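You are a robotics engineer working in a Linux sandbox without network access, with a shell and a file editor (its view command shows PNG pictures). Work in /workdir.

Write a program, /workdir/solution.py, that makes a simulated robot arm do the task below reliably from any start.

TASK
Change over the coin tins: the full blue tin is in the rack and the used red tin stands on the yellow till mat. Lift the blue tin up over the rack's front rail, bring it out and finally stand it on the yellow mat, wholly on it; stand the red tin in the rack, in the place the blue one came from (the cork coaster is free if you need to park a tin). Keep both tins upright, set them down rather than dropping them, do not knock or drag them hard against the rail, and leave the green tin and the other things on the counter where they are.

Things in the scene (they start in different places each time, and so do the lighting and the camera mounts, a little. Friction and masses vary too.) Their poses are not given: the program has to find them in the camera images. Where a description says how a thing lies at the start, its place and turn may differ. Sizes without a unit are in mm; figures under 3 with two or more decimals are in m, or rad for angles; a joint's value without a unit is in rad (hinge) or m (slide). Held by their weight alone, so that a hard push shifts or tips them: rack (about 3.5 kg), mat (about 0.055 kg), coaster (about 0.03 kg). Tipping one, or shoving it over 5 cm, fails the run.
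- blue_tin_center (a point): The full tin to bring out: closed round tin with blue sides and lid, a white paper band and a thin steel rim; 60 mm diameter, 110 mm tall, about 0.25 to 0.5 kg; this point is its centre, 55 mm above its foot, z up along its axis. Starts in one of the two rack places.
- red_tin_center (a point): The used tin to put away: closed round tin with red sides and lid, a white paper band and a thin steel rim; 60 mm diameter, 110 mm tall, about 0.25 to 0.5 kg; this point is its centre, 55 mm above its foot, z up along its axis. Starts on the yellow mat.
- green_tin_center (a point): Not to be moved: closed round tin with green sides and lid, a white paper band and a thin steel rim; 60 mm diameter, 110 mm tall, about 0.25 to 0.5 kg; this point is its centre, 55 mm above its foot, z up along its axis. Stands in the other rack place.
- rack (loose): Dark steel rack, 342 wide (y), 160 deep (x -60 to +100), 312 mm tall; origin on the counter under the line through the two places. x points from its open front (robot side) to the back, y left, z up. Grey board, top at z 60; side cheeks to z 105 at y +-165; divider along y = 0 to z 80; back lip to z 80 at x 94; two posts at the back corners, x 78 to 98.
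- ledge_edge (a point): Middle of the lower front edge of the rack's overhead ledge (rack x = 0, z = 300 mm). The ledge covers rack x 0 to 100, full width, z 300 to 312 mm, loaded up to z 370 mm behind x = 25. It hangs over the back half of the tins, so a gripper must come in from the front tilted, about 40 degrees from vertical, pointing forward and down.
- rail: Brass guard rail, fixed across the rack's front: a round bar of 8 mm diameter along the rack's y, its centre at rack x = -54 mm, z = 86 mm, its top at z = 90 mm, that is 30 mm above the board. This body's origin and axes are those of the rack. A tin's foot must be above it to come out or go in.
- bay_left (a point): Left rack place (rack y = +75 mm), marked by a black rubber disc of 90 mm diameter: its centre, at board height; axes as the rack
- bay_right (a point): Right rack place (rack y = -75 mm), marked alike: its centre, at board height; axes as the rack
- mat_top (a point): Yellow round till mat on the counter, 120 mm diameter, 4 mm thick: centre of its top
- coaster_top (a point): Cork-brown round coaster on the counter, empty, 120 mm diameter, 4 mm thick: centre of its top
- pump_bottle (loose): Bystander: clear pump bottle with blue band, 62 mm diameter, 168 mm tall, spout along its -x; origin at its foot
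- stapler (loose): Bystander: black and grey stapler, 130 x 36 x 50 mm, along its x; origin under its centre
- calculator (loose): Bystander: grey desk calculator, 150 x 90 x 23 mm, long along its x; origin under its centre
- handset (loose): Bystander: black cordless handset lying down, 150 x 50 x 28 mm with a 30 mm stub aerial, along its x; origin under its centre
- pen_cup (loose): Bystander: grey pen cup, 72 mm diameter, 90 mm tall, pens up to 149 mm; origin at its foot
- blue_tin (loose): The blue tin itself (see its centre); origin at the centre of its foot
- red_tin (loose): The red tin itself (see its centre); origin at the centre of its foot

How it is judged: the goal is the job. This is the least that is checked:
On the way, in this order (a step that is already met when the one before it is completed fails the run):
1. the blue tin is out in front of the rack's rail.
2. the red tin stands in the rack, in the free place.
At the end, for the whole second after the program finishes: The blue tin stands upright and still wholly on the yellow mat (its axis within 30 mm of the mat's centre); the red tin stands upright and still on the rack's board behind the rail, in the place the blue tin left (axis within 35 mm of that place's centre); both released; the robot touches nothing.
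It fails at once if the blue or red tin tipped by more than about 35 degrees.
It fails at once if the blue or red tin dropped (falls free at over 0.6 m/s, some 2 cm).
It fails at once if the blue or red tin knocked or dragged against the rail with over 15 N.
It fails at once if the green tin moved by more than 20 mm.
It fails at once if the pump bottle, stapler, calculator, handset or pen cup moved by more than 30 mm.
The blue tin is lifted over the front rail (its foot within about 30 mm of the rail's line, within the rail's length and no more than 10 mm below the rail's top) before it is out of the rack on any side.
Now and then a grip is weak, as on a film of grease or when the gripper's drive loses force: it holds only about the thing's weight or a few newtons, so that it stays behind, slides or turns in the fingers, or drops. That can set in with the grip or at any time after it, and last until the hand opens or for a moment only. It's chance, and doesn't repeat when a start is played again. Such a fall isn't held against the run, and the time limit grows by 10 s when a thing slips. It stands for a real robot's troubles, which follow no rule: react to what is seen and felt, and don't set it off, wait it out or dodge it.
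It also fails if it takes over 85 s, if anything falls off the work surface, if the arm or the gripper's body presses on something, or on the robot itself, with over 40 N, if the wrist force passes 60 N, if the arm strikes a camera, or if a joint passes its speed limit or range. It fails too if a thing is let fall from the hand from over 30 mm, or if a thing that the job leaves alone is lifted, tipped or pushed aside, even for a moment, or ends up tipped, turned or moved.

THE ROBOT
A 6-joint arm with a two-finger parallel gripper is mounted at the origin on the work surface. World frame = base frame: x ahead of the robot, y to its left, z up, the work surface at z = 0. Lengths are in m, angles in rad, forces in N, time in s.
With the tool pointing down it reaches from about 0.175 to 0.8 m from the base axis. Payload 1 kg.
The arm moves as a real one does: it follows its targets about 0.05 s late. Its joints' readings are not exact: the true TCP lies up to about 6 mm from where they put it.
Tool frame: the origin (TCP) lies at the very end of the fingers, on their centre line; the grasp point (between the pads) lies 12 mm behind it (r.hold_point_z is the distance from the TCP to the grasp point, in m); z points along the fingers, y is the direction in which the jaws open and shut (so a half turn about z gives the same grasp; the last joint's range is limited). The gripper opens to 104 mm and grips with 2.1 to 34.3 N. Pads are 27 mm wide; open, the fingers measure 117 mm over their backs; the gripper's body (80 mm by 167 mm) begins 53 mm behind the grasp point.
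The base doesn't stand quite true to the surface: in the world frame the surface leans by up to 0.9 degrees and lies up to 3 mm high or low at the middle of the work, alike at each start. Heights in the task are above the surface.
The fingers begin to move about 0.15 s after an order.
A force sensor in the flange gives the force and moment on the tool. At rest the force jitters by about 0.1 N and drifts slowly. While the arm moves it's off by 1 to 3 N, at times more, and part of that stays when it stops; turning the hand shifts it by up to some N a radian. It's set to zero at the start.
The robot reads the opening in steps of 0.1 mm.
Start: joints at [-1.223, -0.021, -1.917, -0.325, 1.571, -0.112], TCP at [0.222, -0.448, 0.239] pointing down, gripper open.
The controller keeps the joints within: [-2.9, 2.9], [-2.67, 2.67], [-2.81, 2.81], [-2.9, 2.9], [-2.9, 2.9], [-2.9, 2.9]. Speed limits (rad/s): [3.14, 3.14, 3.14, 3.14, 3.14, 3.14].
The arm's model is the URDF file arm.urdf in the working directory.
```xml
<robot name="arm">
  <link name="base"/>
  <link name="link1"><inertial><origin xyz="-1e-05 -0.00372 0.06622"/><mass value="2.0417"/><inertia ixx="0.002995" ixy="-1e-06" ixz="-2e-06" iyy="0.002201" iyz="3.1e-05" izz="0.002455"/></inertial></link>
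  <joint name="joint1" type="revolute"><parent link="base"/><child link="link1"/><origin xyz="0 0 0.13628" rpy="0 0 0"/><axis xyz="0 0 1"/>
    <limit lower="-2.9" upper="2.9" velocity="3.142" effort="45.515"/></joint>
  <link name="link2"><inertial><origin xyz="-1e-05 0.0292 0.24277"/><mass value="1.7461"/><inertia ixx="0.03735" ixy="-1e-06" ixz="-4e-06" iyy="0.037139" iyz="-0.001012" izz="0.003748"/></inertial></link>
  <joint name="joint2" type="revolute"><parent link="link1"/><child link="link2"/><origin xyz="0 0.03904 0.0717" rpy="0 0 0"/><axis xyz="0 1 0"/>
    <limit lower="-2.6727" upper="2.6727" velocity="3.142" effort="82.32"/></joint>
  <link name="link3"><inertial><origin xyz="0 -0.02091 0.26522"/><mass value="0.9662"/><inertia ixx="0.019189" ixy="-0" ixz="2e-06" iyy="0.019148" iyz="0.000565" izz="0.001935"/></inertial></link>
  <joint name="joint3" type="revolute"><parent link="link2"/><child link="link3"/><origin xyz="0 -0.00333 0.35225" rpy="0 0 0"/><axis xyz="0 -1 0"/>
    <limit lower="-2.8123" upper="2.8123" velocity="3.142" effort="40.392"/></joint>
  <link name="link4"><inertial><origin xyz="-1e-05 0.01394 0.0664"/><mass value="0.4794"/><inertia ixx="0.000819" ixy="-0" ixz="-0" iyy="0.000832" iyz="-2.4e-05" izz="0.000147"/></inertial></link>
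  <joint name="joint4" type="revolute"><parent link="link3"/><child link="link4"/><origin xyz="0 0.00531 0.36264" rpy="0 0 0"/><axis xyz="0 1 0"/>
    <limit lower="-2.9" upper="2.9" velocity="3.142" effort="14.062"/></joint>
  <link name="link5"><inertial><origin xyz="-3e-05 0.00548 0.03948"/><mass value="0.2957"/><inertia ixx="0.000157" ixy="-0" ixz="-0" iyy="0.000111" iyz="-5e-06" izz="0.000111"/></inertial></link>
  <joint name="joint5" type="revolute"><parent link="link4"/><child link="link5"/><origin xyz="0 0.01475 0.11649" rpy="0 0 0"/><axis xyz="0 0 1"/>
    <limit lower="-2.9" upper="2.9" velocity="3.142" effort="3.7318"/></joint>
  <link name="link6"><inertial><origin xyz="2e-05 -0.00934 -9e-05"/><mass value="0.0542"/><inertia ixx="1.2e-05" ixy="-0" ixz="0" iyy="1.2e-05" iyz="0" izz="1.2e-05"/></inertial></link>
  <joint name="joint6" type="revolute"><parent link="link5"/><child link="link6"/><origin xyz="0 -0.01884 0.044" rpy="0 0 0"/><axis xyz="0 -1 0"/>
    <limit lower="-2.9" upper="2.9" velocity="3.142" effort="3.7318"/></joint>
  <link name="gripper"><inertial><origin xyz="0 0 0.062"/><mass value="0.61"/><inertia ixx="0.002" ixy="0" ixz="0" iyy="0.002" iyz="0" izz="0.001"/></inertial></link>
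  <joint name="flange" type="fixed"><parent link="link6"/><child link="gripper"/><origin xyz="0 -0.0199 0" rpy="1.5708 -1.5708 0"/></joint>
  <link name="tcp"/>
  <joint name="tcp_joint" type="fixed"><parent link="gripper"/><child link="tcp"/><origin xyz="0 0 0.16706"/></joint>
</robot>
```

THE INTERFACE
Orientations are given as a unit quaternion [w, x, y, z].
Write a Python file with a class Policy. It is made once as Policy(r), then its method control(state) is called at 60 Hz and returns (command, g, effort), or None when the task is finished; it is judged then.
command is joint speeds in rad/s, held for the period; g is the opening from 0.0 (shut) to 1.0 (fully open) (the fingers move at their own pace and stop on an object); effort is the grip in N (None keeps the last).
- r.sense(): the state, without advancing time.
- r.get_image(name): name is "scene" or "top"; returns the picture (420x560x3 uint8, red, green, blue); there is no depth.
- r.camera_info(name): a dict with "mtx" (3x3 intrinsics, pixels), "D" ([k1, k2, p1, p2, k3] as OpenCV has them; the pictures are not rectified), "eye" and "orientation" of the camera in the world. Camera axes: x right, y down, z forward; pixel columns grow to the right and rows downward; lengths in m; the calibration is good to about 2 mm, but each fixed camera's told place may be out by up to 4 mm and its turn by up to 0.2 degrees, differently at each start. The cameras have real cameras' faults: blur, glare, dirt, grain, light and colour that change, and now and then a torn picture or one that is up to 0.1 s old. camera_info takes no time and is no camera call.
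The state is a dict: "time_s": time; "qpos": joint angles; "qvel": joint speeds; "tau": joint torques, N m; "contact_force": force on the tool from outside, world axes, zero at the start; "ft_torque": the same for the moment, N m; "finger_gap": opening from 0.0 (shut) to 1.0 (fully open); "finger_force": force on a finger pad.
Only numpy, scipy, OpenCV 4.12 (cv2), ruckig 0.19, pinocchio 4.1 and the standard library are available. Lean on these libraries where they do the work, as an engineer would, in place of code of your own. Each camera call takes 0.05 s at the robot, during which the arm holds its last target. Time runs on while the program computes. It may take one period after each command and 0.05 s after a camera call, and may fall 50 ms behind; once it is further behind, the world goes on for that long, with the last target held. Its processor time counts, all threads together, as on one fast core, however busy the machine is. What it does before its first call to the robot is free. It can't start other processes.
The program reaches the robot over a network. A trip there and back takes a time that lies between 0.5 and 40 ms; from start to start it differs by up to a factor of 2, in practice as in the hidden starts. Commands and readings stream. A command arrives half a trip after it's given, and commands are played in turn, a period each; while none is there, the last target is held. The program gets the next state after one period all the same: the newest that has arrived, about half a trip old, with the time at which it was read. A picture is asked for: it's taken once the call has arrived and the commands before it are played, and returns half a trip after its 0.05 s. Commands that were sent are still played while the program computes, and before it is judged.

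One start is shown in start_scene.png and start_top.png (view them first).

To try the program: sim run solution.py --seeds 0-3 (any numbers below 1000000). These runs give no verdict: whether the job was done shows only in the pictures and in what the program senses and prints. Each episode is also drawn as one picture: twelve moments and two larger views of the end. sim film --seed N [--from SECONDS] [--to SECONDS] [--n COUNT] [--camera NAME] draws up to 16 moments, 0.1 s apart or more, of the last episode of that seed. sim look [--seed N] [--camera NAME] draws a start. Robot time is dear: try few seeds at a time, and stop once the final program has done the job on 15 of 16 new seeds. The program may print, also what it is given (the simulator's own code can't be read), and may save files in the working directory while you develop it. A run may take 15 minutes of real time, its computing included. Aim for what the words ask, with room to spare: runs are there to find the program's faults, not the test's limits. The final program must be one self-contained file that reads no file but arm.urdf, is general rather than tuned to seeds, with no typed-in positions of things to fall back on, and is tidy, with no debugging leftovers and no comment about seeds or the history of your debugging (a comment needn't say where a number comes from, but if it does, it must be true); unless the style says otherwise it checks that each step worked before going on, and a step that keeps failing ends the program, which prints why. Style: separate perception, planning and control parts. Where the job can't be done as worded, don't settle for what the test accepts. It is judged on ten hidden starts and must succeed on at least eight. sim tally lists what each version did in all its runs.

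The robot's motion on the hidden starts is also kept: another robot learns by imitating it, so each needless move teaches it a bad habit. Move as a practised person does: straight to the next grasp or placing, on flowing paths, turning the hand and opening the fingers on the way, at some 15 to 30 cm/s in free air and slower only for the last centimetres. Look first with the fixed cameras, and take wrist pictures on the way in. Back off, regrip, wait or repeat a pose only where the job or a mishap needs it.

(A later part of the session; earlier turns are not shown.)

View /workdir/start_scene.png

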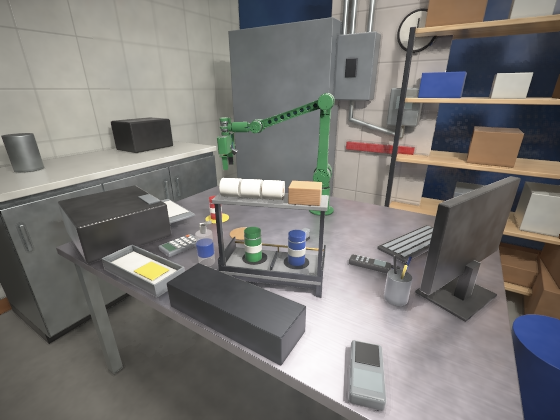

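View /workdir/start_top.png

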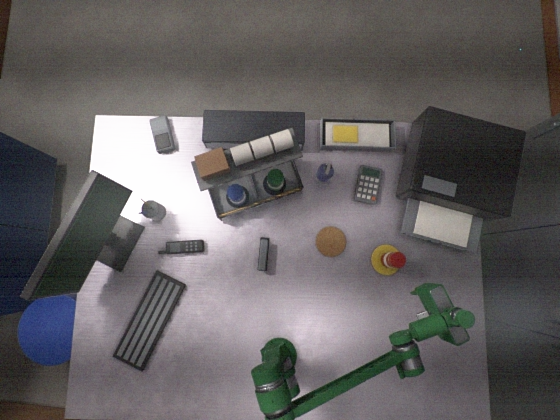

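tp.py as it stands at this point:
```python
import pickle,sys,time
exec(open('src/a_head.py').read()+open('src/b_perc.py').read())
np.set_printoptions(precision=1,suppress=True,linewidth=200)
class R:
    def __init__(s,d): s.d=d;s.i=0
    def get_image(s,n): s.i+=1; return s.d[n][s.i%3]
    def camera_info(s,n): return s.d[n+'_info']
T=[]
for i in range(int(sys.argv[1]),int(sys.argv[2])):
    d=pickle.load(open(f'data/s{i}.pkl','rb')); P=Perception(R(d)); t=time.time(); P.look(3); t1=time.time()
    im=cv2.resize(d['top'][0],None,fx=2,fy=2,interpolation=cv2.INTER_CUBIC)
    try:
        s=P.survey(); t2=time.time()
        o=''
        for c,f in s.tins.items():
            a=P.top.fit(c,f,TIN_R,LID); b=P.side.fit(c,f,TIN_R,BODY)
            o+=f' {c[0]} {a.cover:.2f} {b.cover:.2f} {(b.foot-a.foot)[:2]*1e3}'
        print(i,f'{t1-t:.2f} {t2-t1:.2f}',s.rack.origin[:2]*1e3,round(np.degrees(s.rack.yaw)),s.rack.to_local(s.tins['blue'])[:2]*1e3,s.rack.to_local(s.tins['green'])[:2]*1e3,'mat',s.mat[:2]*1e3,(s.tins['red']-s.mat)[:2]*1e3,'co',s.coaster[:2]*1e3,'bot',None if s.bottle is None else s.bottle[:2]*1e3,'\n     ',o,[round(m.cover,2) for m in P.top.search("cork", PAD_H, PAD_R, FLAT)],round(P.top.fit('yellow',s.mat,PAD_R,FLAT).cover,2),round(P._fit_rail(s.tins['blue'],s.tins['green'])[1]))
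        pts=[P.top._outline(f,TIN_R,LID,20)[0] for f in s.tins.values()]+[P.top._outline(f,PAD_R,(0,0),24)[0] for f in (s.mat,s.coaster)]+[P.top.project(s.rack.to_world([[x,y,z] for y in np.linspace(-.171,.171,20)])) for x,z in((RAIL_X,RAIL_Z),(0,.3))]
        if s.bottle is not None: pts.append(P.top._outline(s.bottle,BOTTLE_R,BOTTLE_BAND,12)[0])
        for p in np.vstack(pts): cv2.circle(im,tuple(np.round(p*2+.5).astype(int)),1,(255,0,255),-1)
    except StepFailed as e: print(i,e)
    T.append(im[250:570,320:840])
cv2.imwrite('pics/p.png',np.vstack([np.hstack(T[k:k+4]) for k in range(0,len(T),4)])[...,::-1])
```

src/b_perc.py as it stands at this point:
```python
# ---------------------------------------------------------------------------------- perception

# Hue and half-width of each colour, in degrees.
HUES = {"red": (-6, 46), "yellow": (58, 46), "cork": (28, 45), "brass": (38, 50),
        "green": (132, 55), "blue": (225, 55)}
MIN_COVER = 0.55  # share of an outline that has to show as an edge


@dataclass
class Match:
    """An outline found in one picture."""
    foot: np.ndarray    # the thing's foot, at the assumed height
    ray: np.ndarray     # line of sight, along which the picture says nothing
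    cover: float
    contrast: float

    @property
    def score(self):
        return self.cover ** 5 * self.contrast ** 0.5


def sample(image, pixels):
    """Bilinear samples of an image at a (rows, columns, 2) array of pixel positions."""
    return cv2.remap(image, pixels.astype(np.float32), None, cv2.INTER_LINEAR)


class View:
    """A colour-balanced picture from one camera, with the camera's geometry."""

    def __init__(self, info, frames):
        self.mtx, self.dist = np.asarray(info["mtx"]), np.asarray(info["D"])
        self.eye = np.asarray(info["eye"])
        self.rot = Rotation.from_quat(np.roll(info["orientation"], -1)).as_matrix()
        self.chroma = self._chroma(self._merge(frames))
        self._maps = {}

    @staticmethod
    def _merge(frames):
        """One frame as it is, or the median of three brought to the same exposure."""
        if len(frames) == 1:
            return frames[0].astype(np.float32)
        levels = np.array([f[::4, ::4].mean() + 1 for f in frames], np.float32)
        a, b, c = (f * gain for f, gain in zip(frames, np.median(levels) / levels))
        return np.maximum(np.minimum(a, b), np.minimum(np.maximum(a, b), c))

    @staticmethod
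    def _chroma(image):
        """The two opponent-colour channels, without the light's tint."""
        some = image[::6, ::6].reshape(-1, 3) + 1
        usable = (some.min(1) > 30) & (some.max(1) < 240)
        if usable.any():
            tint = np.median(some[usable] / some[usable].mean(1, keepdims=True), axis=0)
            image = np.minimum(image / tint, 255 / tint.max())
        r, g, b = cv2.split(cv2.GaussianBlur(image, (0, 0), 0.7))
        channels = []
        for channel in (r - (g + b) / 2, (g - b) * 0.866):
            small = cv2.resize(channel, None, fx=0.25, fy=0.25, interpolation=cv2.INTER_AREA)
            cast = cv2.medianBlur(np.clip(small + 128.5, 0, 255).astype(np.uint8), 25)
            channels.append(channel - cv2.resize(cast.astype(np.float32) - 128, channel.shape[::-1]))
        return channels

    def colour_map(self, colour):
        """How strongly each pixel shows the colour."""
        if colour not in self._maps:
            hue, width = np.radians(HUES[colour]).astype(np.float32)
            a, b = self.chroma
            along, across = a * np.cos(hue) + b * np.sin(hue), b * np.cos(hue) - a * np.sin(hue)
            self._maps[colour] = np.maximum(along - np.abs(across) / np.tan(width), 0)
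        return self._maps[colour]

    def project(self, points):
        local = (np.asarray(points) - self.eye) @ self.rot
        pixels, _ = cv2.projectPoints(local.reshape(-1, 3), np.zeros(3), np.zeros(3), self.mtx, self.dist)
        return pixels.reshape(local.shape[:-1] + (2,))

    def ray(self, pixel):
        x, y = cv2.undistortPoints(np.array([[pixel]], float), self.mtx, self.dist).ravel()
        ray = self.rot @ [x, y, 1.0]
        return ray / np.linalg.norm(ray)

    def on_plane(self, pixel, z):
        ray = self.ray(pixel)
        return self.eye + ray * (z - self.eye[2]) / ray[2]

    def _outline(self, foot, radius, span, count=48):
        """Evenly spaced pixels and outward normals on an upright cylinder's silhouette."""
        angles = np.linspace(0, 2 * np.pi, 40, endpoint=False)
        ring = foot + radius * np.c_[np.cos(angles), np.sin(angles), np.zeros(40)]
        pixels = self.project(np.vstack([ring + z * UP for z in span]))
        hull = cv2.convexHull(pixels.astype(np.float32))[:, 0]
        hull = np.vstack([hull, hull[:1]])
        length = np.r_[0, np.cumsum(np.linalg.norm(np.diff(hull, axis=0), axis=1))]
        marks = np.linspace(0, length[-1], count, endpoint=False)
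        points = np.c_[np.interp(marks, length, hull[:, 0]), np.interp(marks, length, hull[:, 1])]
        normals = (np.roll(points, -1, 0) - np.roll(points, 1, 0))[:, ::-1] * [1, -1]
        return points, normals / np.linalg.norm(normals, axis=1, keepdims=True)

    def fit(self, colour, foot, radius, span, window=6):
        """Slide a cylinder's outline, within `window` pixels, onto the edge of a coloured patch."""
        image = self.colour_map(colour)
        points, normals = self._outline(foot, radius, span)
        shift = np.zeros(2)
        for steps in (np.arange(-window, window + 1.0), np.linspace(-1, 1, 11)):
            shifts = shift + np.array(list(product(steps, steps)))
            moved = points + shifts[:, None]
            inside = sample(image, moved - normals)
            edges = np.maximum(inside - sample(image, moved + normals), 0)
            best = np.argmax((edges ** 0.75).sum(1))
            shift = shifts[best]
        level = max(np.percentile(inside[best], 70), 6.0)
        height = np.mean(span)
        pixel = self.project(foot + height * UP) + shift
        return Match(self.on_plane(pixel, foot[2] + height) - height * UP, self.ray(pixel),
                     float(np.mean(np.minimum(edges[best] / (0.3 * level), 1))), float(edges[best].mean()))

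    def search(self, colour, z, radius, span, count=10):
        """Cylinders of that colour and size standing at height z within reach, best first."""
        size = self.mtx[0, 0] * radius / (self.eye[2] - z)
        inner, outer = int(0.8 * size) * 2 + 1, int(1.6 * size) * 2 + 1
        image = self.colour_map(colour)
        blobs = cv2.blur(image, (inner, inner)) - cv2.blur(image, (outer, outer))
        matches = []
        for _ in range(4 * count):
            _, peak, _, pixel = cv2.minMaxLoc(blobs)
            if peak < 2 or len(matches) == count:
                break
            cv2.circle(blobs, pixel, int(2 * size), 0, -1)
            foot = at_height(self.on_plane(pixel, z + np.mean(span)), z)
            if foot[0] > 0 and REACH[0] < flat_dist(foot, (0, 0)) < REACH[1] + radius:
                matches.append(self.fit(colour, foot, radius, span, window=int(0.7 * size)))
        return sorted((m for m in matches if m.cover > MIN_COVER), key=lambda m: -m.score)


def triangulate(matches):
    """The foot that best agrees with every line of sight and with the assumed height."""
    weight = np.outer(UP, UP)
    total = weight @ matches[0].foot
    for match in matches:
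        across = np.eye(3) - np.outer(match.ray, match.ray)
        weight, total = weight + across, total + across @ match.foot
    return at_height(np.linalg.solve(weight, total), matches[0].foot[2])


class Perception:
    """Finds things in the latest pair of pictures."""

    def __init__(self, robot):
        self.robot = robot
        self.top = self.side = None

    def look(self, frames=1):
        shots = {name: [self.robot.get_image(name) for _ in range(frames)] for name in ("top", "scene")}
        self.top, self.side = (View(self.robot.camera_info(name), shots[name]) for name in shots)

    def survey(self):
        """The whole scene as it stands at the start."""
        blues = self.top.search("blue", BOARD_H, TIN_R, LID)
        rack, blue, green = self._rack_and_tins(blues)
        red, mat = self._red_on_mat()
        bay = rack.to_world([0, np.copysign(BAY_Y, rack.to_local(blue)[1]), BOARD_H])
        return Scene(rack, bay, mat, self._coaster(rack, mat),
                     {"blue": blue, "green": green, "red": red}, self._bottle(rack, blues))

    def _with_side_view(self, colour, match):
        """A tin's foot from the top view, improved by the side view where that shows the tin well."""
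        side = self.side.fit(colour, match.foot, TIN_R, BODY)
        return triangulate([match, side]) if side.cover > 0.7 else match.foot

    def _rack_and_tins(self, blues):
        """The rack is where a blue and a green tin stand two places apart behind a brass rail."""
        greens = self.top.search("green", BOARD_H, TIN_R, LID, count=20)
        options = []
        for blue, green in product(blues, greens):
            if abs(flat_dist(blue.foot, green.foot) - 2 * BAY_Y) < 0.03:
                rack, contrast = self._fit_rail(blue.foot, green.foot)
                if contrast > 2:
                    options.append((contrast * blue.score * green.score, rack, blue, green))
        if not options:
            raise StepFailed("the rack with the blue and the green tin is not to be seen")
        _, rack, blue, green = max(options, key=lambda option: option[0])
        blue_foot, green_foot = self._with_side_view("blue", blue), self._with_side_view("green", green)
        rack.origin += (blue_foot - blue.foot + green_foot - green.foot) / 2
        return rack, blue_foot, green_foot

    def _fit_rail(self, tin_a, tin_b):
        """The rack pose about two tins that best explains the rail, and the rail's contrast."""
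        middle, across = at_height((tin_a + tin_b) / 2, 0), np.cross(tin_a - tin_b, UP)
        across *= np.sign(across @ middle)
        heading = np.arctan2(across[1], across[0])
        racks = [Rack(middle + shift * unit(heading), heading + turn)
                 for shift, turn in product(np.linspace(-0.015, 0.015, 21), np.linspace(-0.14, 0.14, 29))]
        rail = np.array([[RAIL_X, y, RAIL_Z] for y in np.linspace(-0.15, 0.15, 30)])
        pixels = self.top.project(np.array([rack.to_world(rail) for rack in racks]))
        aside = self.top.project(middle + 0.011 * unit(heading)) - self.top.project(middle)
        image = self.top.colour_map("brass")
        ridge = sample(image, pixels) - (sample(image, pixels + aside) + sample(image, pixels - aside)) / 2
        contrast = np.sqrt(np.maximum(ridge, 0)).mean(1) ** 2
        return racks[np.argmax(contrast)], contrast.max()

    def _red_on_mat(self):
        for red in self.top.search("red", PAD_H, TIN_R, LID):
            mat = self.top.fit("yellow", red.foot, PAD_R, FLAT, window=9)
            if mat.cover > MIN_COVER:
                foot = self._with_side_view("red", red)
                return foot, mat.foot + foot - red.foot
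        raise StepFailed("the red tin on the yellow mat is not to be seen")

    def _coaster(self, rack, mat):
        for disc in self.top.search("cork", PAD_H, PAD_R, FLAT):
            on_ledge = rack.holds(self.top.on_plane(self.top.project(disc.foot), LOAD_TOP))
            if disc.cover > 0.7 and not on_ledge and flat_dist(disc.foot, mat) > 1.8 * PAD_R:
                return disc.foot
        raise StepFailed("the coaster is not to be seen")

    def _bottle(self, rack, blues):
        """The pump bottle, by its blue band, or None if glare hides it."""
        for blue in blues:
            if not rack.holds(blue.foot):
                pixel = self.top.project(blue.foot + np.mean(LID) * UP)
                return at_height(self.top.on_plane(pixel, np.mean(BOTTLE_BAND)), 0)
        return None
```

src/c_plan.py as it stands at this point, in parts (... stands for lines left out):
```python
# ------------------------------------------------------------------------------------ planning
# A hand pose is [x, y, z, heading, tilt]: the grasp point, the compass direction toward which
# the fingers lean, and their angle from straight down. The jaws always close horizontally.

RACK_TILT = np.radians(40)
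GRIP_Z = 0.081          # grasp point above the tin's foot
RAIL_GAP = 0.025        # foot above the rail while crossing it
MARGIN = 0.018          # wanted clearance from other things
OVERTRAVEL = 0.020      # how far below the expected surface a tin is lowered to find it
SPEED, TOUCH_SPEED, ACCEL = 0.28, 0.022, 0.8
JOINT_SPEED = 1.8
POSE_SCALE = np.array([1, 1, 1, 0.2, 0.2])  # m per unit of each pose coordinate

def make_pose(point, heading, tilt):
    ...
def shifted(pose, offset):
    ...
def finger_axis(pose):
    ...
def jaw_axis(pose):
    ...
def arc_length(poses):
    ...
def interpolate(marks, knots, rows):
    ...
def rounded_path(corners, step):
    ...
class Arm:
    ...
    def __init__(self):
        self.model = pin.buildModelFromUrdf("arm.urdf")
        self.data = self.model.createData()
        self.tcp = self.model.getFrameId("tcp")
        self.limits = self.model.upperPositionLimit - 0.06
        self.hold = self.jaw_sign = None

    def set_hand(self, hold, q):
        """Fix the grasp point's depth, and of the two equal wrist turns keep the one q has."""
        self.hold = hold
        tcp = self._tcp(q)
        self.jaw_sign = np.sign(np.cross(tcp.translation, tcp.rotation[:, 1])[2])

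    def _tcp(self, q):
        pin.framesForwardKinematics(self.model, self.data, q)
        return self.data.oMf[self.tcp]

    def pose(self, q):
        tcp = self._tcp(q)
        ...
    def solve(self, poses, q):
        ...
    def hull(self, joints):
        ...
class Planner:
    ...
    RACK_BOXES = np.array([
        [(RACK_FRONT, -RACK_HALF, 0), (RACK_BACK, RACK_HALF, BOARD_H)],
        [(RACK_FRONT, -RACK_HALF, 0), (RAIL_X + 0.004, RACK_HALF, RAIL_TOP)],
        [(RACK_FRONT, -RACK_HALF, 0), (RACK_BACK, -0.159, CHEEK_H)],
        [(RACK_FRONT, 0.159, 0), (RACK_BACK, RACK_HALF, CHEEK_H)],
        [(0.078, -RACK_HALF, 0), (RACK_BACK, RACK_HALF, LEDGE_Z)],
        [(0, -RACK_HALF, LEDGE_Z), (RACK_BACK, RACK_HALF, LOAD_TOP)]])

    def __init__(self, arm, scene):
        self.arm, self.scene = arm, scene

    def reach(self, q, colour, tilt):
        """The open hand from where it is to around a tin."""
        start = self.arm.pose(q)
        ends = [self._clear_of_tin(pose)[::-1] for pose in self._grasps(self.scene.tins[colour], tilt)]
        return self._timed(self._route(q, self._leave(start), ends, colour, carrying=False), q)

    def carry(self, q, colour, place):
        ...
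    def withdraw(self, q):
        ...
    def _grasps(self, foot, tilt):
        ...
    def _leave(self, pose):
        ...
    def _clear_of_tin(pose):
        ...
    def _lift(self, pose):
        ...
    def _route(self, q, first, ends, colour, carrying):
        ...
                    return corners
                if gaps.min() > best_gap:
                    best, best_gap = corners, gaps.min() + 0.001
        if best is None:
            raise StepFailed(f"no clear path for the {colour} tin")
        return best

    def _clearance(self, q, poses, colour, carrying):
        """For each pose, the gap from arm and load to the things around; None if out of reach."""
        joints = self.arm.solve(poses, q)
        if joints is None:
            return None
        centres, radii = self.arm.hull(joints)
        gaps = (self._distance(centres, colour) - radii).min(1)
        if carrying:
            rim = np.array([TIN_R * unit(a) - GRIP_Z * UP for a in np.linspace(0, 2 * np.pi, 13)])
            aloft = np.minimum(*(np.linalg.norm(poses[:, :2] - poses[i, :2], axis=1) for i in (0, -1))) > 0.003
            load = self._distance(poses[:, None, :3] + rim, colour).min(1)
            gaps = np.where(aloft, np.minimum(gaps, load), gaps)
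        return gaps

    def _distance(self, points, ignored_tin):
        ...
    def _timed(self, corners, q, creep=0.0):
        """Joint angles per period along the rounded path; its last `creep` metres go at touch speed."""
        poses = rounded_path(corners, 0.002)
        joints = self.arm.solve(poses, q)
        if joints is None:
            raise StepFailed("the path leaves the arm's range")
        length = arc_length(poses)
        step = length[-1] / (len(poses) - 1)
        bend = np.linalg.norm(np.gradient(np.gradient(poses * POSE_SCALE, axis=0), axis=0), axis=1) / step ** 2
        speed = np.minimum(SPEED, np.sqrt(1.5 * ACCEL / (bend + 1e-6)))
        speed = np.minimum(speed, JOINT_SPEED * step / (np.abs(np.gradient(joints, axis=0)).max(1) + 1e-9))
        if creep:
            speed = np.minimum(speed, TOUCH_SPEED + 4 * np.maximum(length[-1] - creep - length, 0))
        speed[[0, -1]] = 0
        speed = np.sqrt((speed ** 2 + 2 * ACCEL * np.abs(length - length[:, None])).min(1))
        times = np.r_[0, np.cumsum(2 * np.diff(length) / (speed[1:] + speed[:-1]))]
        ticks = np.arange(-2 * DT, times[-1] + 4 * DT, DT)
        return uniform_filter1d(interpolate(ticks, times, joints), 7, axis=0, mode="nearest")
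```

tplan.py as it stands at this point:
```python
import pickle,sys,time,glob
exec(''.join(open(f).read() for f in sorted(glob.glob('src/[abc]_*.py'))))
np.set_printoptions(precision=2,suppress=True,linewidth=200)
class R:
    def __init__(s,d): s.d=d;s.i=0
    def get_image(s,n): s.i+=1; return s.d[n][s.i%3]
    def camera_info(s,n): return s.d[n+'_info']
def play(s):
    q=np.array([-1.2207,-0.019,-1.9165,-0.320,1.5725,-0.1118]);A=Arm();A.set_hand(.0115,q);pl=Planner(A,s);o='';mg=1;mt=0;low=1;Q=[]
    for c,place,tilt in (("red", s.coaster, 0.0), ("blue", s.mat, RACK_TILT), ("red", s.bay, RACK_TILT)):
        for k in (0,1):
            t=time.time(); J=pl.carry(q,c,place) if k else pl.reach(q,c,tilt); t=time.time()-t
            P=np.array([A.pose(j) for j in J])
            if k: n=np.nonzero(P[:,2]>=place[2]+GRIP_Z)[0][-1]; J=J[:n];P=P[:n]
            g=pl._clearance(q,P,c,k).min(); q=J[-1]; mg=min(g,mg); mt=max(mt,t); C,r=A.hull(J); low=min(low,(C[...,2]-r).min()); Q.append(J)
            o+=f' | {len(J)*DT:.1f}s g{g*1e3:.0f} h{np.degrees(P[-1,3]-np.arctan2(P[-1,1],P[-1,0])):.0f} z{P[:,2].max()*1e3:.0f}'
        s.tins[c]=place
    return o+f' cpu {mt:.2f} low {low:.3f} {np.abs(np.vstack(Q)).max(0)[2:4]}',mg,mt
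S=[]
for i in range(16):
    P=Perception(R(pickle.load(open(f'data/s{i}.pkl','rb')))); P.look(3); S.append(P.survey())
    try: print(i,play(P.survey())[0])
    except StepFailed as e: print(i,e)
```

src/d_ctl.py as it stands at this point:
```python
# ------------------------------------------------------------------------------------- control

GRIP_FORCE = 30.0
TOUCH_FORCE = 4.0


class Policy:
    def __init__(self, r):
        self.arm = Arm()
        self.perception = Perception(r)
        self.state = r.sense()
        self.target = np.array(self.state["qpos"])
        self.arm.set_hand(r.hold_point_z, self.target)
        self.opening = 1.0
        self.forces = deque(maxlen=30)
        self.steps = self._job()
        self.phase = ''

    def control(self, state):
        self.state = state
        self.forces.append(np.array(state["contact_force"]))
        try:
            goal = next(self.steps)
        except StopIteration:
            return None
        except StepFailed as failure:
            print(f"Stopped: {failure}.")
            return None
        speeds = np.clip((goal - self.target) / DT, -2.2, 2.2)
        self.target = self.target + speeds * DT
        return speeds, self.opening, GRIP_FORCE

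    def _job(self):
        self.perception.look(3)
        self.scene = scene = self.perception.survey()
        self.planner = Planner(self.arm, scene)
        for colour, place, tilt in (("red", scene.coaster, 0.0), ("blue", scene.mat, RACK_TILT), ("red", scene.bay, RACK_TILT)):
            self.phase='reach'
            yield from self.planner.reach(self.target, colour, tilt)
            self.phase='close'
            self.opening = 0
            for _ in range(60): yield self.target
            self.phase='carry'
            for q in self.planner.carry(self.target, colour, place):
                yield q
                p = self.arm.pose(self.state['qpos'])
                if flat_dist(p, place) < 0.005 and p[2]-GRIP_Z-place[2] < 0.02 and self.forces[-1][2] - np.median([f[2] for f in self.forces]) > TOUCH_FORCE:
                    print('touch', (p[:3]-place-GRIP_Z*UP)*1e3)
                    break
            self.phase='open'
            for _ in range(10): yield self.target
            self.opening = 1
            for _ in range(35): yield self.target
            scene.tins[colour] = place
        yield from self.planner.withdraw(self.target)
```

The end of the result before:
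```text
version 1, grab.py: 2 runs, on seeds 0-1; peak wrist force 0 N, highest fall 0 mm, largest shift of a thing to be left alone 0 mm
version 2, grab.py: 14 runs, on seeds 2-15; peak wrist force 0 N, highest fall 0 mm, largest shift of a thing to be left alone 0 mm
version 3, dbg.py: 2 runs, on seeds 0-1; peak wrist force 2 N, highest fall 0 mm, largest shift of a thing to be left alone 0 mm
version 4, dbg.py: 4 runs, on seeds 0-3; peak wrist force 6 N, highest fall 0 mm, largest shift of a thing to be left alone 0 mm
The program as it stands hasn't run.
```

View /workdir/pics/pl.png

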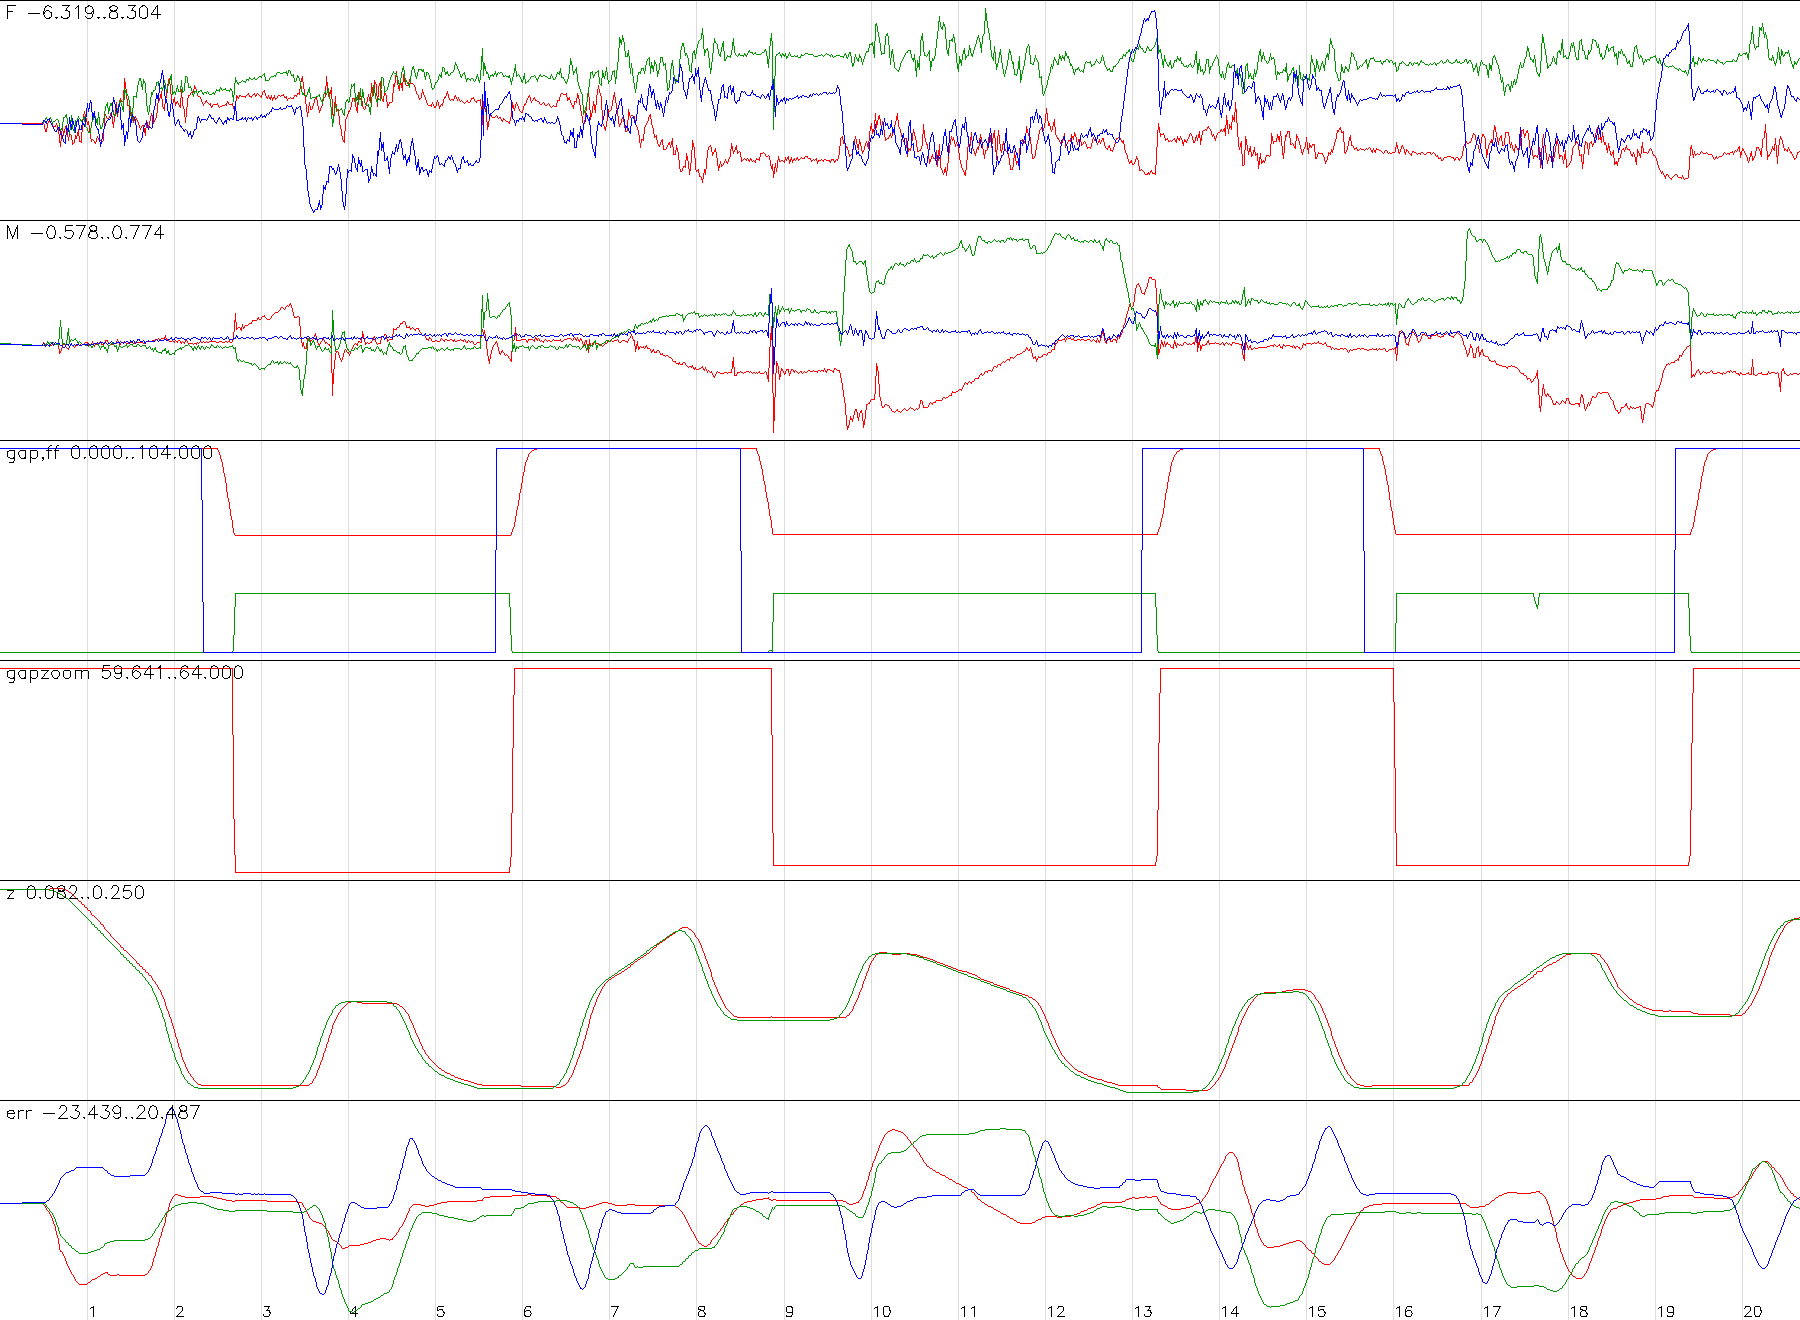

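```bash
cd /workdir; python - <<'E'
def rep(f,*pairs):
    s=open(f).read()
    for a,b in zip(pairs[::2],pairs[1::2]):
        assert a in s,a
        s=s.replace(a,b)
    open(f,'w').write(s)
rep('src/b_perc.py',
'''        return sorted((m for m in matches if m.cover > MIN_COVER), key=lambda m: -m.score)
''','''        return sorted((m for m in matches if m.cover > MIN_COVER), key=lambda m: -m.score)

    def spill(self, colour, foot):
        """Coloured area around an upright tin's silhouette, relative to the area inside it."""
        image = self.colour_map(colour)
        inside, around = np.zeros((2,) + image.shape, np.uint8)
        for mask, radius in ((inside, TIN_R + 0.008), (around, TIN_H)):
            cv2.fillConvexPoly(mask, np.round(self._outline(foot, radius, BODY)[0]).astype(np.int32), 1)
        coloured = image > 0.5 * np.percentile(image[inside > 0], 90)
        return np.sum(coloured & (around > inside)) / max(np.sum(coloured & (inside > 0)), 1)
''',
'''    def _with_side_view(''','''    def standing_tin(self, scene, colour, within):
        """The foot of the tin if it is seen upright that near to where it was last known, else None."""
        for z, in_rack, cover in ((PAD_H, False, 0.85), (BOARD_H, True, 0.65)):
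            for match in self.top.search(colour, z, TIN_R, LID, count=4):
                is_bottle = scene.bottle is not None and flat_dist(match.foot, scene.bottle) < 1.5 * BOTTLE_R
                if (match.cover > cover and scene.rack.holds(match.foot) == in_rack and not is_bottle
                        and flat_dist(match.foot, scene.tins[colour]) < within
                        and self.top.spill(colour, match.foot) < 0.35):
                    return self._with_side_view(colour, match)
        return None

    def mat_shift(self):
        """How far the mat has moved since it was last seen; zero while it is hidden."""
        mat = self.top.fit("yellow", self._mat, PAD_R, FLAT, window=9)
        shift = mat.foot - self._mat if mat.cover > 0.9 else np.zeros(3)
        self._mat = self._mat + shift
        return shift

    def _with_side_view(''',
'self.top = self.side = None','self.top = self.side = self._mat = None',
'''                foot = self._with_side_view("red", red)
''','''                foot, self._mat = self._with_side_view("red", red), mat.foot
''')
s=open('src/c_plan.py').read()
a=s.index('    def reach('); b=s.index('    def _clearance(')
s=s[:a]+'''    def reach(self, q, colour):
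        """The open hand from where it is to around a tin."""
        ends = [self._clear_of_tin(pose)[::-1] for pose in self._grasps(self.scene.tins[colour])]
        return self._timed(self._route(q, self._leave(self.arm.pose(q)), ends, colour), q)

    def carry(self, q, colour, place):
        """The held tin up, across and down, ending in a slow search for the surface."""
        ends = [self._lift(pose, RAIL_GAP_IN)[::-1] for pose in self._grasps(place)]
        corners = self._route(q, self._lift(self.arm.pose(q), CARRY_GAP), ends, colour, carrying=True)
        corners[-1] = (shifted(corners[-1][0], -OVERTRAVEL * UP), 0)
        return self._timed(corners, q, creep=OVERTRAVEL + 0.004)

    def straight(self, q, pose):
        return self._timed([(self.arm.pose(q), 0), (pose, 0)], q)

    def withdraw(self, q):
        """The open hand away from the tin it has let go."""
        return self._timed(self._clear_of_tin(self.arm.pose(q)), q)

    def step_aside(self, q, turn):
        """The open hand up and round the base by `turn`, out of the cameras' way."""
        start = self.arm.pose(q)
        bearing = np.arctan2(start[1], start[0]) + turn
        ends = [[(make_pose(reach * unit(bearing) + 0.27 * UP, bearing, TILT / 3), 0)] for reach in (0.38, 0.34)]
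        return self._timed(self._route(q, self._leave(start), ends, None), q)

    def _grasps(self, foot):
        """Hand poses for a tin with its foot there, the most natural first."""
        if self.scene.rack.holds(foot):
            headings = self.scene.rack.yaw + np.radians([0, 10, -10])
        else:
            headings = np.arctan2(foot[1], foot[0]) + np.radians([0, 15, -15, 30, -30, 45, -45, 65, -65])
        return [make_pose(foot + GRIP_Z * UP, heading, TILT) for heading in headings]

    def _leave(self, pose):
        near = any(flat_dist(pose, foot) < 3 * TIN_R and pose[2] < foot[2] + TIN_H + 0.025
                   for foot in self.scene.tins.values())
        return self._clear_of_tin(pose) if near else [(pose, 0)]

    def _clear_of_tin(self, pose):
        """Corners from a grasp back and up until the fingers are above the lid."""
        back = 0.06 if self.scene.rack.holds(pose) else 0.03
        return [(pose, 0), (shifted(pose, 0.08 * UP - back * unit(pose[3])), 0.035)]

    def _lift(self, pose, rail_gap):
        """Corners from a standing tin up to carrying height and, in the rack, out over the rail."""
        rack = self.scene.rack
        level = RAIL_TOP + rail_gap if rack.holds(pose) else CLUTTER_H + CARRY_GAP
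        raised = shifted(pose, max(level + GRIP_Z - pose[2], 0.002) * UP)
        if not rack.holds(pose):
            return [(pose, 0), (raised, 0.03)]
        over, out = (shifted(raised, (x - rack.to_local(pose[:3])[0]) * unit(rack.yaw))
                     for x in (RAIL_X, RACK_FRONT - TIN_R - 0.025))
        return [(pose, 0), (raised, 0.024), (over, 0.012), (out, 0.05)]

    def _route(self, q, first, ends, colour, carrying=False):
        """The most direct way from the first corners to one of the ends that keeps the margin."""
        best, least_lack, lack_at_end = None, 0.6 * MARGIN, {}
        for _, end, corners in sorted(self._ways(first, ends), key=lambda way: way[0]):
            if lack_at_end.get(end, 0) >= least_lack:
                continue
            poses = rounded_path(corners, 0.012)
            gaps = self._clearance(q, poses, colour, carrying)
            if gaps is None:
                continue
            # The hand may set out closer to something than the margin, as around a tin just let go.
            lack = np.minimum(MARGIN, gaps[0] - 0.002 + 0.3 * np.maximum(arc_length(poses) - 0.05, 0)) - gaps
            lack_at_end[end] = lack[-1]
            if lack.max() <= 0:
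                return corners
            if lack.max() < least_lack and gaps.min() > 0.003:
                best, least_lack = corners, lack.max() - 0.001
        if best is None:
            raise StepFailed("there is no clear path" + (f" for the {colour} tin" if colour else ""))
        return best

    @staticmethod
    def _ways(first, ends):
        """(cost, end, corners) of the straight, the raised and the bowed ways to each end."""
        for end, last in enumerate(ends):
            middle = (first[-1][0] + last[0][0]) / 2
            inward = -unit(np.arctan2(middle[1], middle[0]))
            for rise, bow in product((0, 0.035, 0.07), (0, 0.05, 0.1, 0.16, -0.05)):
                via = [(shifted(middle, bow * inward), 0.15)] if bow else []
                corners = first + via + last
                level = min(first[-1][0][2], last[0][0][2]) + rise
                for i in range(max(len(first) - 1, 1), min(len(first + via) + 1, len(corners) - 1)):
                    pose, radius = corners[i]
                    corners[i] = (shifted(pose, max(level - pose[2], 0) * UP), radius)
                length = arc_length(np.array([pose for pose, _ in corners]))[-1]
                yield length + 0.008 * end + 0.2 * (abs(bow) + rise), end, corners

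'''+s[b:]
open('src/c_plan.py','w').write(s)
rep('src/c_plan.py','RACK_TILT = np.radians(40)','TILT = np.radians(40)   # passes under the ledge; also lets the wrist moment weigh the load',
'RAIL_GAP = 0.025        # foot above the rail while crossing it','CARRY_GAP = 0.025       # carried foot above the rail or the flat bystanders\nRAIL_GAP_IN = 0.038     # more on the way in, as the tin may have slid down in the fingers',
'self.model.upperPositionLimit - 0.06','self.model.upperPositionLimit - 0.05',
'''        if joints is None:
            return None
        centres''','''        if joints is None or (np.abs(joints[3:]) > self.arm.limits - 0.015).any():
            return None
        centres''')
rep('tplan.py','RACK_TILT','TILT','pl.reach(q,c,tilt)','pl.reach(q,c)','pl._clearance(q,P,c,k).min()','(lambda g:-1 if g is None else g[0 if k else 45:].min())(pl._clearance(q,P,c,k))')
E
cat > src/d_ctl.py <<'E'
# ------------------------------------------------------------------------------------- control
# The steps are generators that yield the joint angles wanted at the end of each period.

GRIP_FORCE = 32.0
LIGHTEST_TIN = 2.4   # N
TOUCH_FORCE = 3.5    # rise of the upward force that suggests the tin has met the surface
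BUMP_FORCE = 11.0    # sudden force that nothing but a collision explains
PLACED = 0.020       # a tin this near the centre of its place is in place
MAX_MISHAPS = 5


class Mishap(Exception):
    """A step went wrong in a way that another try may mend."""


class Policy:
    def __init__(self, r):
        self.arm = Arm()
        self.perception = Perception(r)
        self.scene = self.planner = None
        self.state = r.sense()
        self.target = np.array(self.state["qpos"])
        self.speeds = np.zeros(6)
        self.opening = 1.0
        self.arm.set_hand(r.hold_point_z, self.target)
        self.forces, self.loads = deque(maxlen=30), deque(maxlen=5)
        self.steps = self._job()

    def control(self, state):
        self.state = state
        self.forces.append(np.array(state["contact_force"]))
        self.loads.append(state["ft_torque"] @ jaw_axis(self.pose) / self.arm.lever(TILT))
        try:
            goal = next(self.steps)
        except StopIteration:
            return None
        except StepFailed as failure:
            print(f"Stopped: {failure}.")
            return None
        self.speeds = np.clip((goal - self.target) / DT, -1.2 * JOINT_SPEED, 1.2 * JOINT_SPEED)
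        self.target = self.target + self.speeds * DT
        return self.speeds, self.opening, GRIP_FORCE

    # What the robot feels

    @property
    def pose(self):
        return self.arm.pose(np.asarray(self.state["qpos"]))

    @property
    def gap(self):
        return self.state["finger_gap"] * JAW_SPAN

    @property
    def load(self):
        """Weight at the grasp point according to the wrist moment, plus the sensor's offset."""
        return float(np.median(self.loads))

    @property
    def jolt(self):
        """The latest force less its recent level, which takes out the sensor's wandering offset."""
        forces = np.array(self.forces)
        return np.median(forces[-3:], axis=0) - np.median(forces, axis=0)

    # The job

    def _job(self):
        yield from self._survey()
        mishaps = 0
        for _ in range(3 + 2 * MAX_MISHAPS):
            colour, place = self._next_move()
            try:
                yield from self._move_tin(colour, place)
            except Mishap as mishap:
                mishaps += 1
                print(f"{self.state['time_s']:.1f} s, {colour} tin: {mishap}.")
                if mishaps > MAX_MISHAPS:
                    raise StepFailed(f"moving the {colour} tin keeps failing ({mishap})") from None
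            if self._next_move() is None:
                if flat_dist(self.pose, self.scene.tins[colour]) < TIN_R:
                    yield from self.planner.withdraw(self.target)
                unseen = self._check_tins("blue", "red")
                if self._next_move() is None:
                    print("Done." + "".join(f" The {c} tin is not in sight to confirm it." for c in unseen))
                    return
        raise StepFailed("the tins do not stay where they are put")

    def _next_move(self):
        scene = self.scene
        blue, red = scene.tins["blue"], scene.tins["red"]
        if flat_dist(blue, scene.mat) > PLACED:
            in_the_way = flat_dist(red, scene.mat) < 2.2 * PAD_R and flat_dist(red, scene.coaster) > PLACED
            return ("red", scene.coaster) if in_the_way else ("blue", scene.mat)
        return ("red", scene.bay) if flat_dist(red, scene.bay) > PLACED else None

    def _move_tin(self, colour, place):
        origin = self.scene.tins[colour]
        yield from self._reach(colour)
        tare = self.load
        if self.scene.rack.holds(origin):  # mat and coaster are in view while the fingers close
            self._check_tins("red" if colour == "blue" else "blue")
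        yield from self._grip(colour)
        arrived = yield from self._carry(colour, place, tare)
        if not arrived and not (yield from self._carry(colour, origin)):
            raise StepFailed(f"the {colour} tin is caught on something")
        self.scene.tins[colour] = at_height(self.pose, (place if arrived else origin)[2])
        yield from self._release()
        if not arrived:
            raise Mishap("it met something on the way and was put back")

    # Looking

    def _survey(self):
        for tries_left in reversed(range(8)):
            self.perception.look(frames=3)
            try:
                self.scene = self.perception.survey()
                break
            except StepFailed:
                if not tries_left:
                    raise
                yield from self._wait(0.3)
        self.planner = Planner(self.arm, self.scene)

    def _check_tins(self, *colours):
        """Correct the places of the mat and of tins that have moved; return the tins not seen."""
        self.perception.look()
        self.scene.mat += self.perception.mat_shift()
        seen = {colour: self.perception.standing_tin(self.scene, colour, within=0.08) for colour in colours}
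        for colour, foot in seen.items():
            if foot is not None and flat_dist(foot, self.scene.tins[colour]) > 0.012:
                self.scene.tins[colour] = foot
        return [colour for colour, foot in seen.items() if foot is None]

    def _find_again(self, colour):
        """Look for a tin that is not where it was thought to be, moving aside if the arm hides it."""
        for turn in (0, -0.45, 0, 0.9, 0):
            if turn:
                yield from self.planner.step_aside(self.target, turn)
            self.perception.look(frames=3)
            foot = self.perception.standing_tin(self.scene, colour, within=0.25)
            if foot is not None:
                self.scene.tins[colour] = foot
                return
        raise StepFailed(f"the {colour} tin is not to be seen standing; it may have fallen over")

    # Moving

    def _reach(self, colour):
        path = self.planner.reach(self.target, colour)
        for i, q in enumerate(path):
            if i == len(path) - 4:
                self.opening = 0.0  # the fingers start later than the arm stops
            yield q
            if np.linalg.norm(self.jolt) > BUMP_FORCE:
                self.opening = 1.0
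                yield from self._back_off(path[:i + 1])
                yield from self._find_again(colour)
                raise Mishap("the hand met something on the way to it")

    def _grip(self, colour):
        def on_tin():
            return abs(self.gap - 2 * TIN_R) < 0.004

        def firm():
            return on_tin() and self.state["finger_force"] > 0.6 * GRIP_FORCE

        if (yield from self._wait(0.8, until=firm)):
            return
        missed = not on_tin()
        yield from self._release()
        if missed:
            yield from self.planner.withdraw(self.target)
            yield from self._find_again(colour)
        raise Mishap("the fingers missed it" if missed else "the grip was weak")

    def _carry(self, colour, place, tare=None):
        """Take the held tin to the place and stand it there; False if something is in the way.

        Given the empty hand's `tare`, check on the way up that the tin comes along.
        """
        start = self.arm.pose(self.target)
        path = self.planner.carry(self.target, colour, place)
        weight = 2 * LIGHTEST_TIN
        for i, q in enumerate(path):
            yield q
            pose, jolt = self.pose, self.jolt
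            if tare is not None and pose[2] > start[2] + 0.018:
                weight, tare = self.load - tare, None
                if weight < 0.5 * LIGHTEST_TIN:
                    yield from self._brake()
                    yield from self._lower(start[2])
                    yield from self._release()
                    raise Mishap("it stayed behind when the hand rose")
            if self.gap < 2 * TIN_R - 0.012:
                yield from self._give_up_hold(colour)
            if flat_dist(pose, place) < 0.012 and jolt[2] > TOUCH_FORCE:
                yield from self._stand(colour, place, weight)
                return True
            if np.linalg.norm(jolt) > BUMP_FORCE:
                yield from self._back_off(path[:i + 1])
                return False
        raise StepFailed(f"no surface was felt under the {colour} tin")

    def _stand(self, colour, place, weight):
        """Ease the hand up or down until the surface bears the tin's weight and little more."""
        hanging = np.median(np.array(self.forces)[:, 2])
        wanted = np.clip(weight, LIGHTEST_TIN, 2 * LIGHTEST_TIN) + 0.5
        steady = 0
        for _ in range(round(3.0 / DT)):
            excess = self.forces[-1][2] - hanging - wanted
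            steady = steady + 1 if 0 < excess < 9 else 0
            if steady == 3:
                return
            if self.gap < 2 * TIN_R - 0.012:
                yield from self._give_up_hold(colour)
            if self.pose[2] < place[2] + GRIP_Z - OVERTRAVEL:
                break
            yield self._nudged(np.clip(0.006 * (excess - 2), -TOUCH_SPEED, 0.08) * DT)
        raise StepFailed(f"the surface does not take the {colour} tin's weight")

    def _lower(self, z):
        """Go straight down to that height, or until something bears the hand."""
        while self.arm.pose(self.target)[2] > z and self.jolt[2] < BUMP_FORCE:
            yield self._nudged(-3 * TOUCH_SPEED * DT)

    def _give_up_hold(self, colour):
        """The tin has left the fingers: stop, open the hand and see where it is."""
        pose = self.pose
        self.scene.tins[colour] = at_height(pose, BOARD_H if self.scene.rack.holds(pose) else 0)
        self.opening = 1.0
        yield from self._brake()
        yield from self._release()
        yield from self._find_again(colour)
        raise Mishap("it slipped out of the fingers")

    def _release(self):
        self.opening = 1.0
        if not (yield from self._wait(3.0, until=lambda: self.gap > 2 * TIN_R + 0.01)):
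            raise StepFailed("the fingers do not open")

    def _back_off(self, travelled):
        """Retrace the last half second of a path, easing to a stop."""
        last = len(travelled) - 1
        marks = last - min(last, 30) * np.sin(np.linspace(0, np.pi / 2, 40))
        yield from interpolate(marks, np.arange(last + 1), travelled)

    def _brake(self):
        speeds = self.speeds
        for share in np.linspace(1, 0, 9)[1:]:
            yield self.target + share * speeds * DT

    def _nudged(self, rise):
        joints = self.arm.solve(shifted(self.arm.pose(self.target), rise * UP)[None], self.target)
        if joints is None:
            raise StepFailed("the arm is at the end of its range")
        return joints[0]

    def _wait(self, seconds, until=lambda: False):
        """Hold still for that long; True as soon as the condition has held for three periods."""
        held = 0
        for _ in range(round(seconds / DT)):
            yield self.target
            held = held + 1 if until() else 0
            if held == 3:
                return True
        return False
E
python - <<'E'
s=open('/workdir/src/c_plan.py').read()
s=s.replace('''    def _tcp(self, q):''','''    def lever(self, tilt):
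        """Horizontal distance from the force sensor to the grasp point."""
        flange, tcp = (self.model.frames[self.model.getFrameId(name)].placement for name in ("gripper", "tcp"))
        return (np.linalg.norm(tcp.translation - flange.translation) - self.hold) * np.sin(tilt)

    def _tcp(self, q):''')
s=s.replace('''        ends = [self._clear_of_tin(pose)[::-1] for pose in self._grasps(self.scene.tins[colour])]
        return self._timed(self._route(q, self._leave(self.arm.pose(q)), ends, colour), q)''','''        start, foot = self.arm.pose(q), self.scene.tins[colour]
        if flat_dist(start, foot) < 0.012 and start[2] < foot[2] + TIN_H + 0.06:
            return self._timed([(start, 0), (make_pose(foot + GRIP_Z * UP, start[3], TILT), 0)], q)
        ends = [self._clear_of_tin(pose)[::-1] for pose in self._grasps(foot)]
        return self._timed(self._route(q, self._leave(start), ends, colour), q)''')
s=s.replace('''    def straight(self, q, pose):
        return self._timed([(self.arm.pose(q), 0), (pose, 0)], q)

''','')
s=s.replace('''        step = length[-1] / (len''','''        if length[-1] < 0.001:
            return np.tile(q, (5, 1))
        step = length[-1] / (len''')
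open('/workdir/src/c_plan.py','w').write(s)
E
cat >> tplan.py <<'E'
rng=np.random.default_rng(0);n=0;res=[]
while n<int(sys.argv[1]):
    rack=Rack(np.array([rng.uniform(.495,.645),rng.uniform(.05,.26),0]),np.radians(rng.uniform(14,42)))
    def pad():
        while 1:
            p=rng.uniform(.43,.62)*unit(rng.uniform(-.87,0))+PAD_H*UP;l=rack.to_local(p)[:2]
            if np.linalg.norm(l-np.clip(l,(-.06,-.171),(.1,.171)))>.07 and p[0]<.58: return p
    m,c=pad(),pad();b=np.array([rng.uniform(.68,.76),rng.uniform(-.18,-.1),0])
    if not .14<flat_dist(m,c)<.35 or min(flat_dist(b,m),flat_dist(b,c))<.12 or rack.to_local(b)[1]>-.23: continue
    sg=rng.choice([-1,1]);j=lambda a:np.r_[rng.uniform(-a,a,2),0];bay=rack.to_world([0,sg*BAY_Y,BOARD_H]);n+=1
    s=Scene(rack,bay,m,c,dict(blue=bay+j(.009),green=rack.to_world([0,-sg*BAY_Y,BOARD_H])+j(.009),red=m+j(.011)),b)
    try: res.append(play(s)[1:])
    except StepFailed as e: print(e,rack,sg,m,c)
res=np.array(res);print(len(res),np.sort(res[:,0])[:12]*1e3,np.sort(res[:,1])[-5:])
E
python tplan.py 300
```

```text
0  | 1.6s g244 h-0 z248 | 2.1s g87 h-0 z156 | 2.5s g35 h2 z216 | 3.9s g18 h15 z226 | 1.9s g40 h-0 z166 | 3.0s g28 h2 z209 cpu 0.16 low 0.070 [2.64 2.17]
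1  | 2.0s g197 h-0 z248 | 2.1s g102 h-0 z156 | 2.1s g43 h27 z215 | 3.3s g18 h15 z196 | 1.9s g37 h-0 z165 | 2.6s g28 h27 z209 cpu 0.04 low 0.070 [2.46 2.01]
2  | 1.6s g304 h-0 z248 | 2.1s g159 h-0 z156 | 3.0s g33 h-7 z217 | 4.1s g25 h15 z196 | 1.8s g37 h-0 z165 | 3.5s g28 h-7 z209 cpu 0.02 low 0.070 [2.69 2.15]
3  | 1.7s g181 h-0 z248 | 2.3s g44 h0 z156 | 2.1s g33 h4 z215 | 3.8s g25 h15 z226 | 2.0s g39 h-0 z165 | 2.6s g28 h4 z209 cpu 0.13 low 0.070 [2.69 2.27]
4  | 2.1s g197 h-0 z248 | 1.9s g197 h15 z156 | 3.0s g36 h15 z217 | 2.8s g23 h30 z196 | 1.7s g62 h30 z165 | 3.3s g28 h15 z209 cpu 0.01 low 0.070 [2.68 2.19]
5  | 2.0s g131 h-0 z248 | 2.0s g48 h0 z156 | 1.8s g37 h18 z213 | 2.9s g24 h30 z226 | 1.7s g37 h15 z165 | 2.2s g28 h29 z209 cpu 0.09 low 0.070 [2.64 2.27]
6  | 2.7s g42 h-0 z248 | 2.5s g42 h15 z156 | 3.4s g37 h-0 z218 | 2.8s g24 h15 z196 | 2.3s g39 h15 z165 | 3.9s g28 h-0 z209 cpu 0.01 low 0.070 [2.58 2.04]
7  | 2.5s g70 h-0 z248 | 2.0s g63 h15 z156 | 3.0s g36 h10 z217 | 3.1s g19 h15 z196 | 1.8s g45 h15 z165 | 3.5s g28 h10 z209 cpu 0.01 low 0.070 [2.68 1.99]
8  | 2.5s g52 h-0 z248 | 2.2s g52 h15 z156 | 3.0s g34 h20 z217 | 2.6s g24 h30 z196 | 2.0s g39 h15 z165 | 3.5s g28 h20 z209 cpu 0.02 low 0.070 [2.61 2.03]
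9  | 2.0s g184 h-0 z248 | 1.9s g126 h-0 z156 | 2.5s g39 h1 z216 | 3.8s g22 h15 z226 | 1.7s g48 h-0 z166 | 3.0s g28 h1 z209 cpu 0.16 low 0.070 [2.58 2.19]
10  | 1.7s g241 h-0 z248 | 2.0s g141 h-0 z156 | 2.7s g34 h-1 z217 | 4.1s g25 h15 z226 | 1.8s g39 h-0 z165 | 3.2s g28 h-0 z209 cpu 0.18 low 0.070 [2.58 2.15]
11  | 2.0s g162 h-0 z248 | 2.0s g89 h-0 z156 | 2.6s g37 h-3 z217 | 3.7s g20 h15 z196 | 1.8s g37 h-0 z165 | 3.2s g28 h-3 z209 cpu 0.02 low 0.070 [2.55 1.98]
12  | 2.7s g94 h-0 z248 | 2.1s g94 h15 z156 | 3.2s g40 h-10 z218 | 3.0s g21 h15 z196 | 1.9s g44 h15 z166 | 3.8s g28 h-10 z209 cpu 0.01 low 0.070 [2.52 2.01]
13  | 2.2s g133 h-0 z248 | 2.0s g63 h-0 z156 | 2.0s g37 h3 z214 | 3.1s g24 h15 z196 | 1.8s g37 h-0 z165 | 2.5s g28 h3 z209 cpu 0.09 low 0.070 [2.73 2.19]
14  | 2.6s g81 h-0 z248 | 2.2s g81 h15 z156 | 2.5s g39 h35 z216 | 2.0s g22 h30 z196 | 2.0s g43 h30 z166 | 2.9s g21 h35 z209 cpu 0.02 low 0.070 [2.68 2.27]
15  | 2.7s g70 h-0 z248 | 2.1s g70 h15 z156 | 2.9s g40 h-1 z217 | 2.6s g24 h15 z196 | 1.8s g42 h15 z166 | 3.4s g28 h-1 z209 cpu 0.02 low 0.070 [2.64 2.08]
300 [10.01 14.33 15.14 16.17 16.22 16.25 16.25 16.25 16.25 16.26 16.26 16.26] [0.42 0.43 0.47 0.49 0.53]
```

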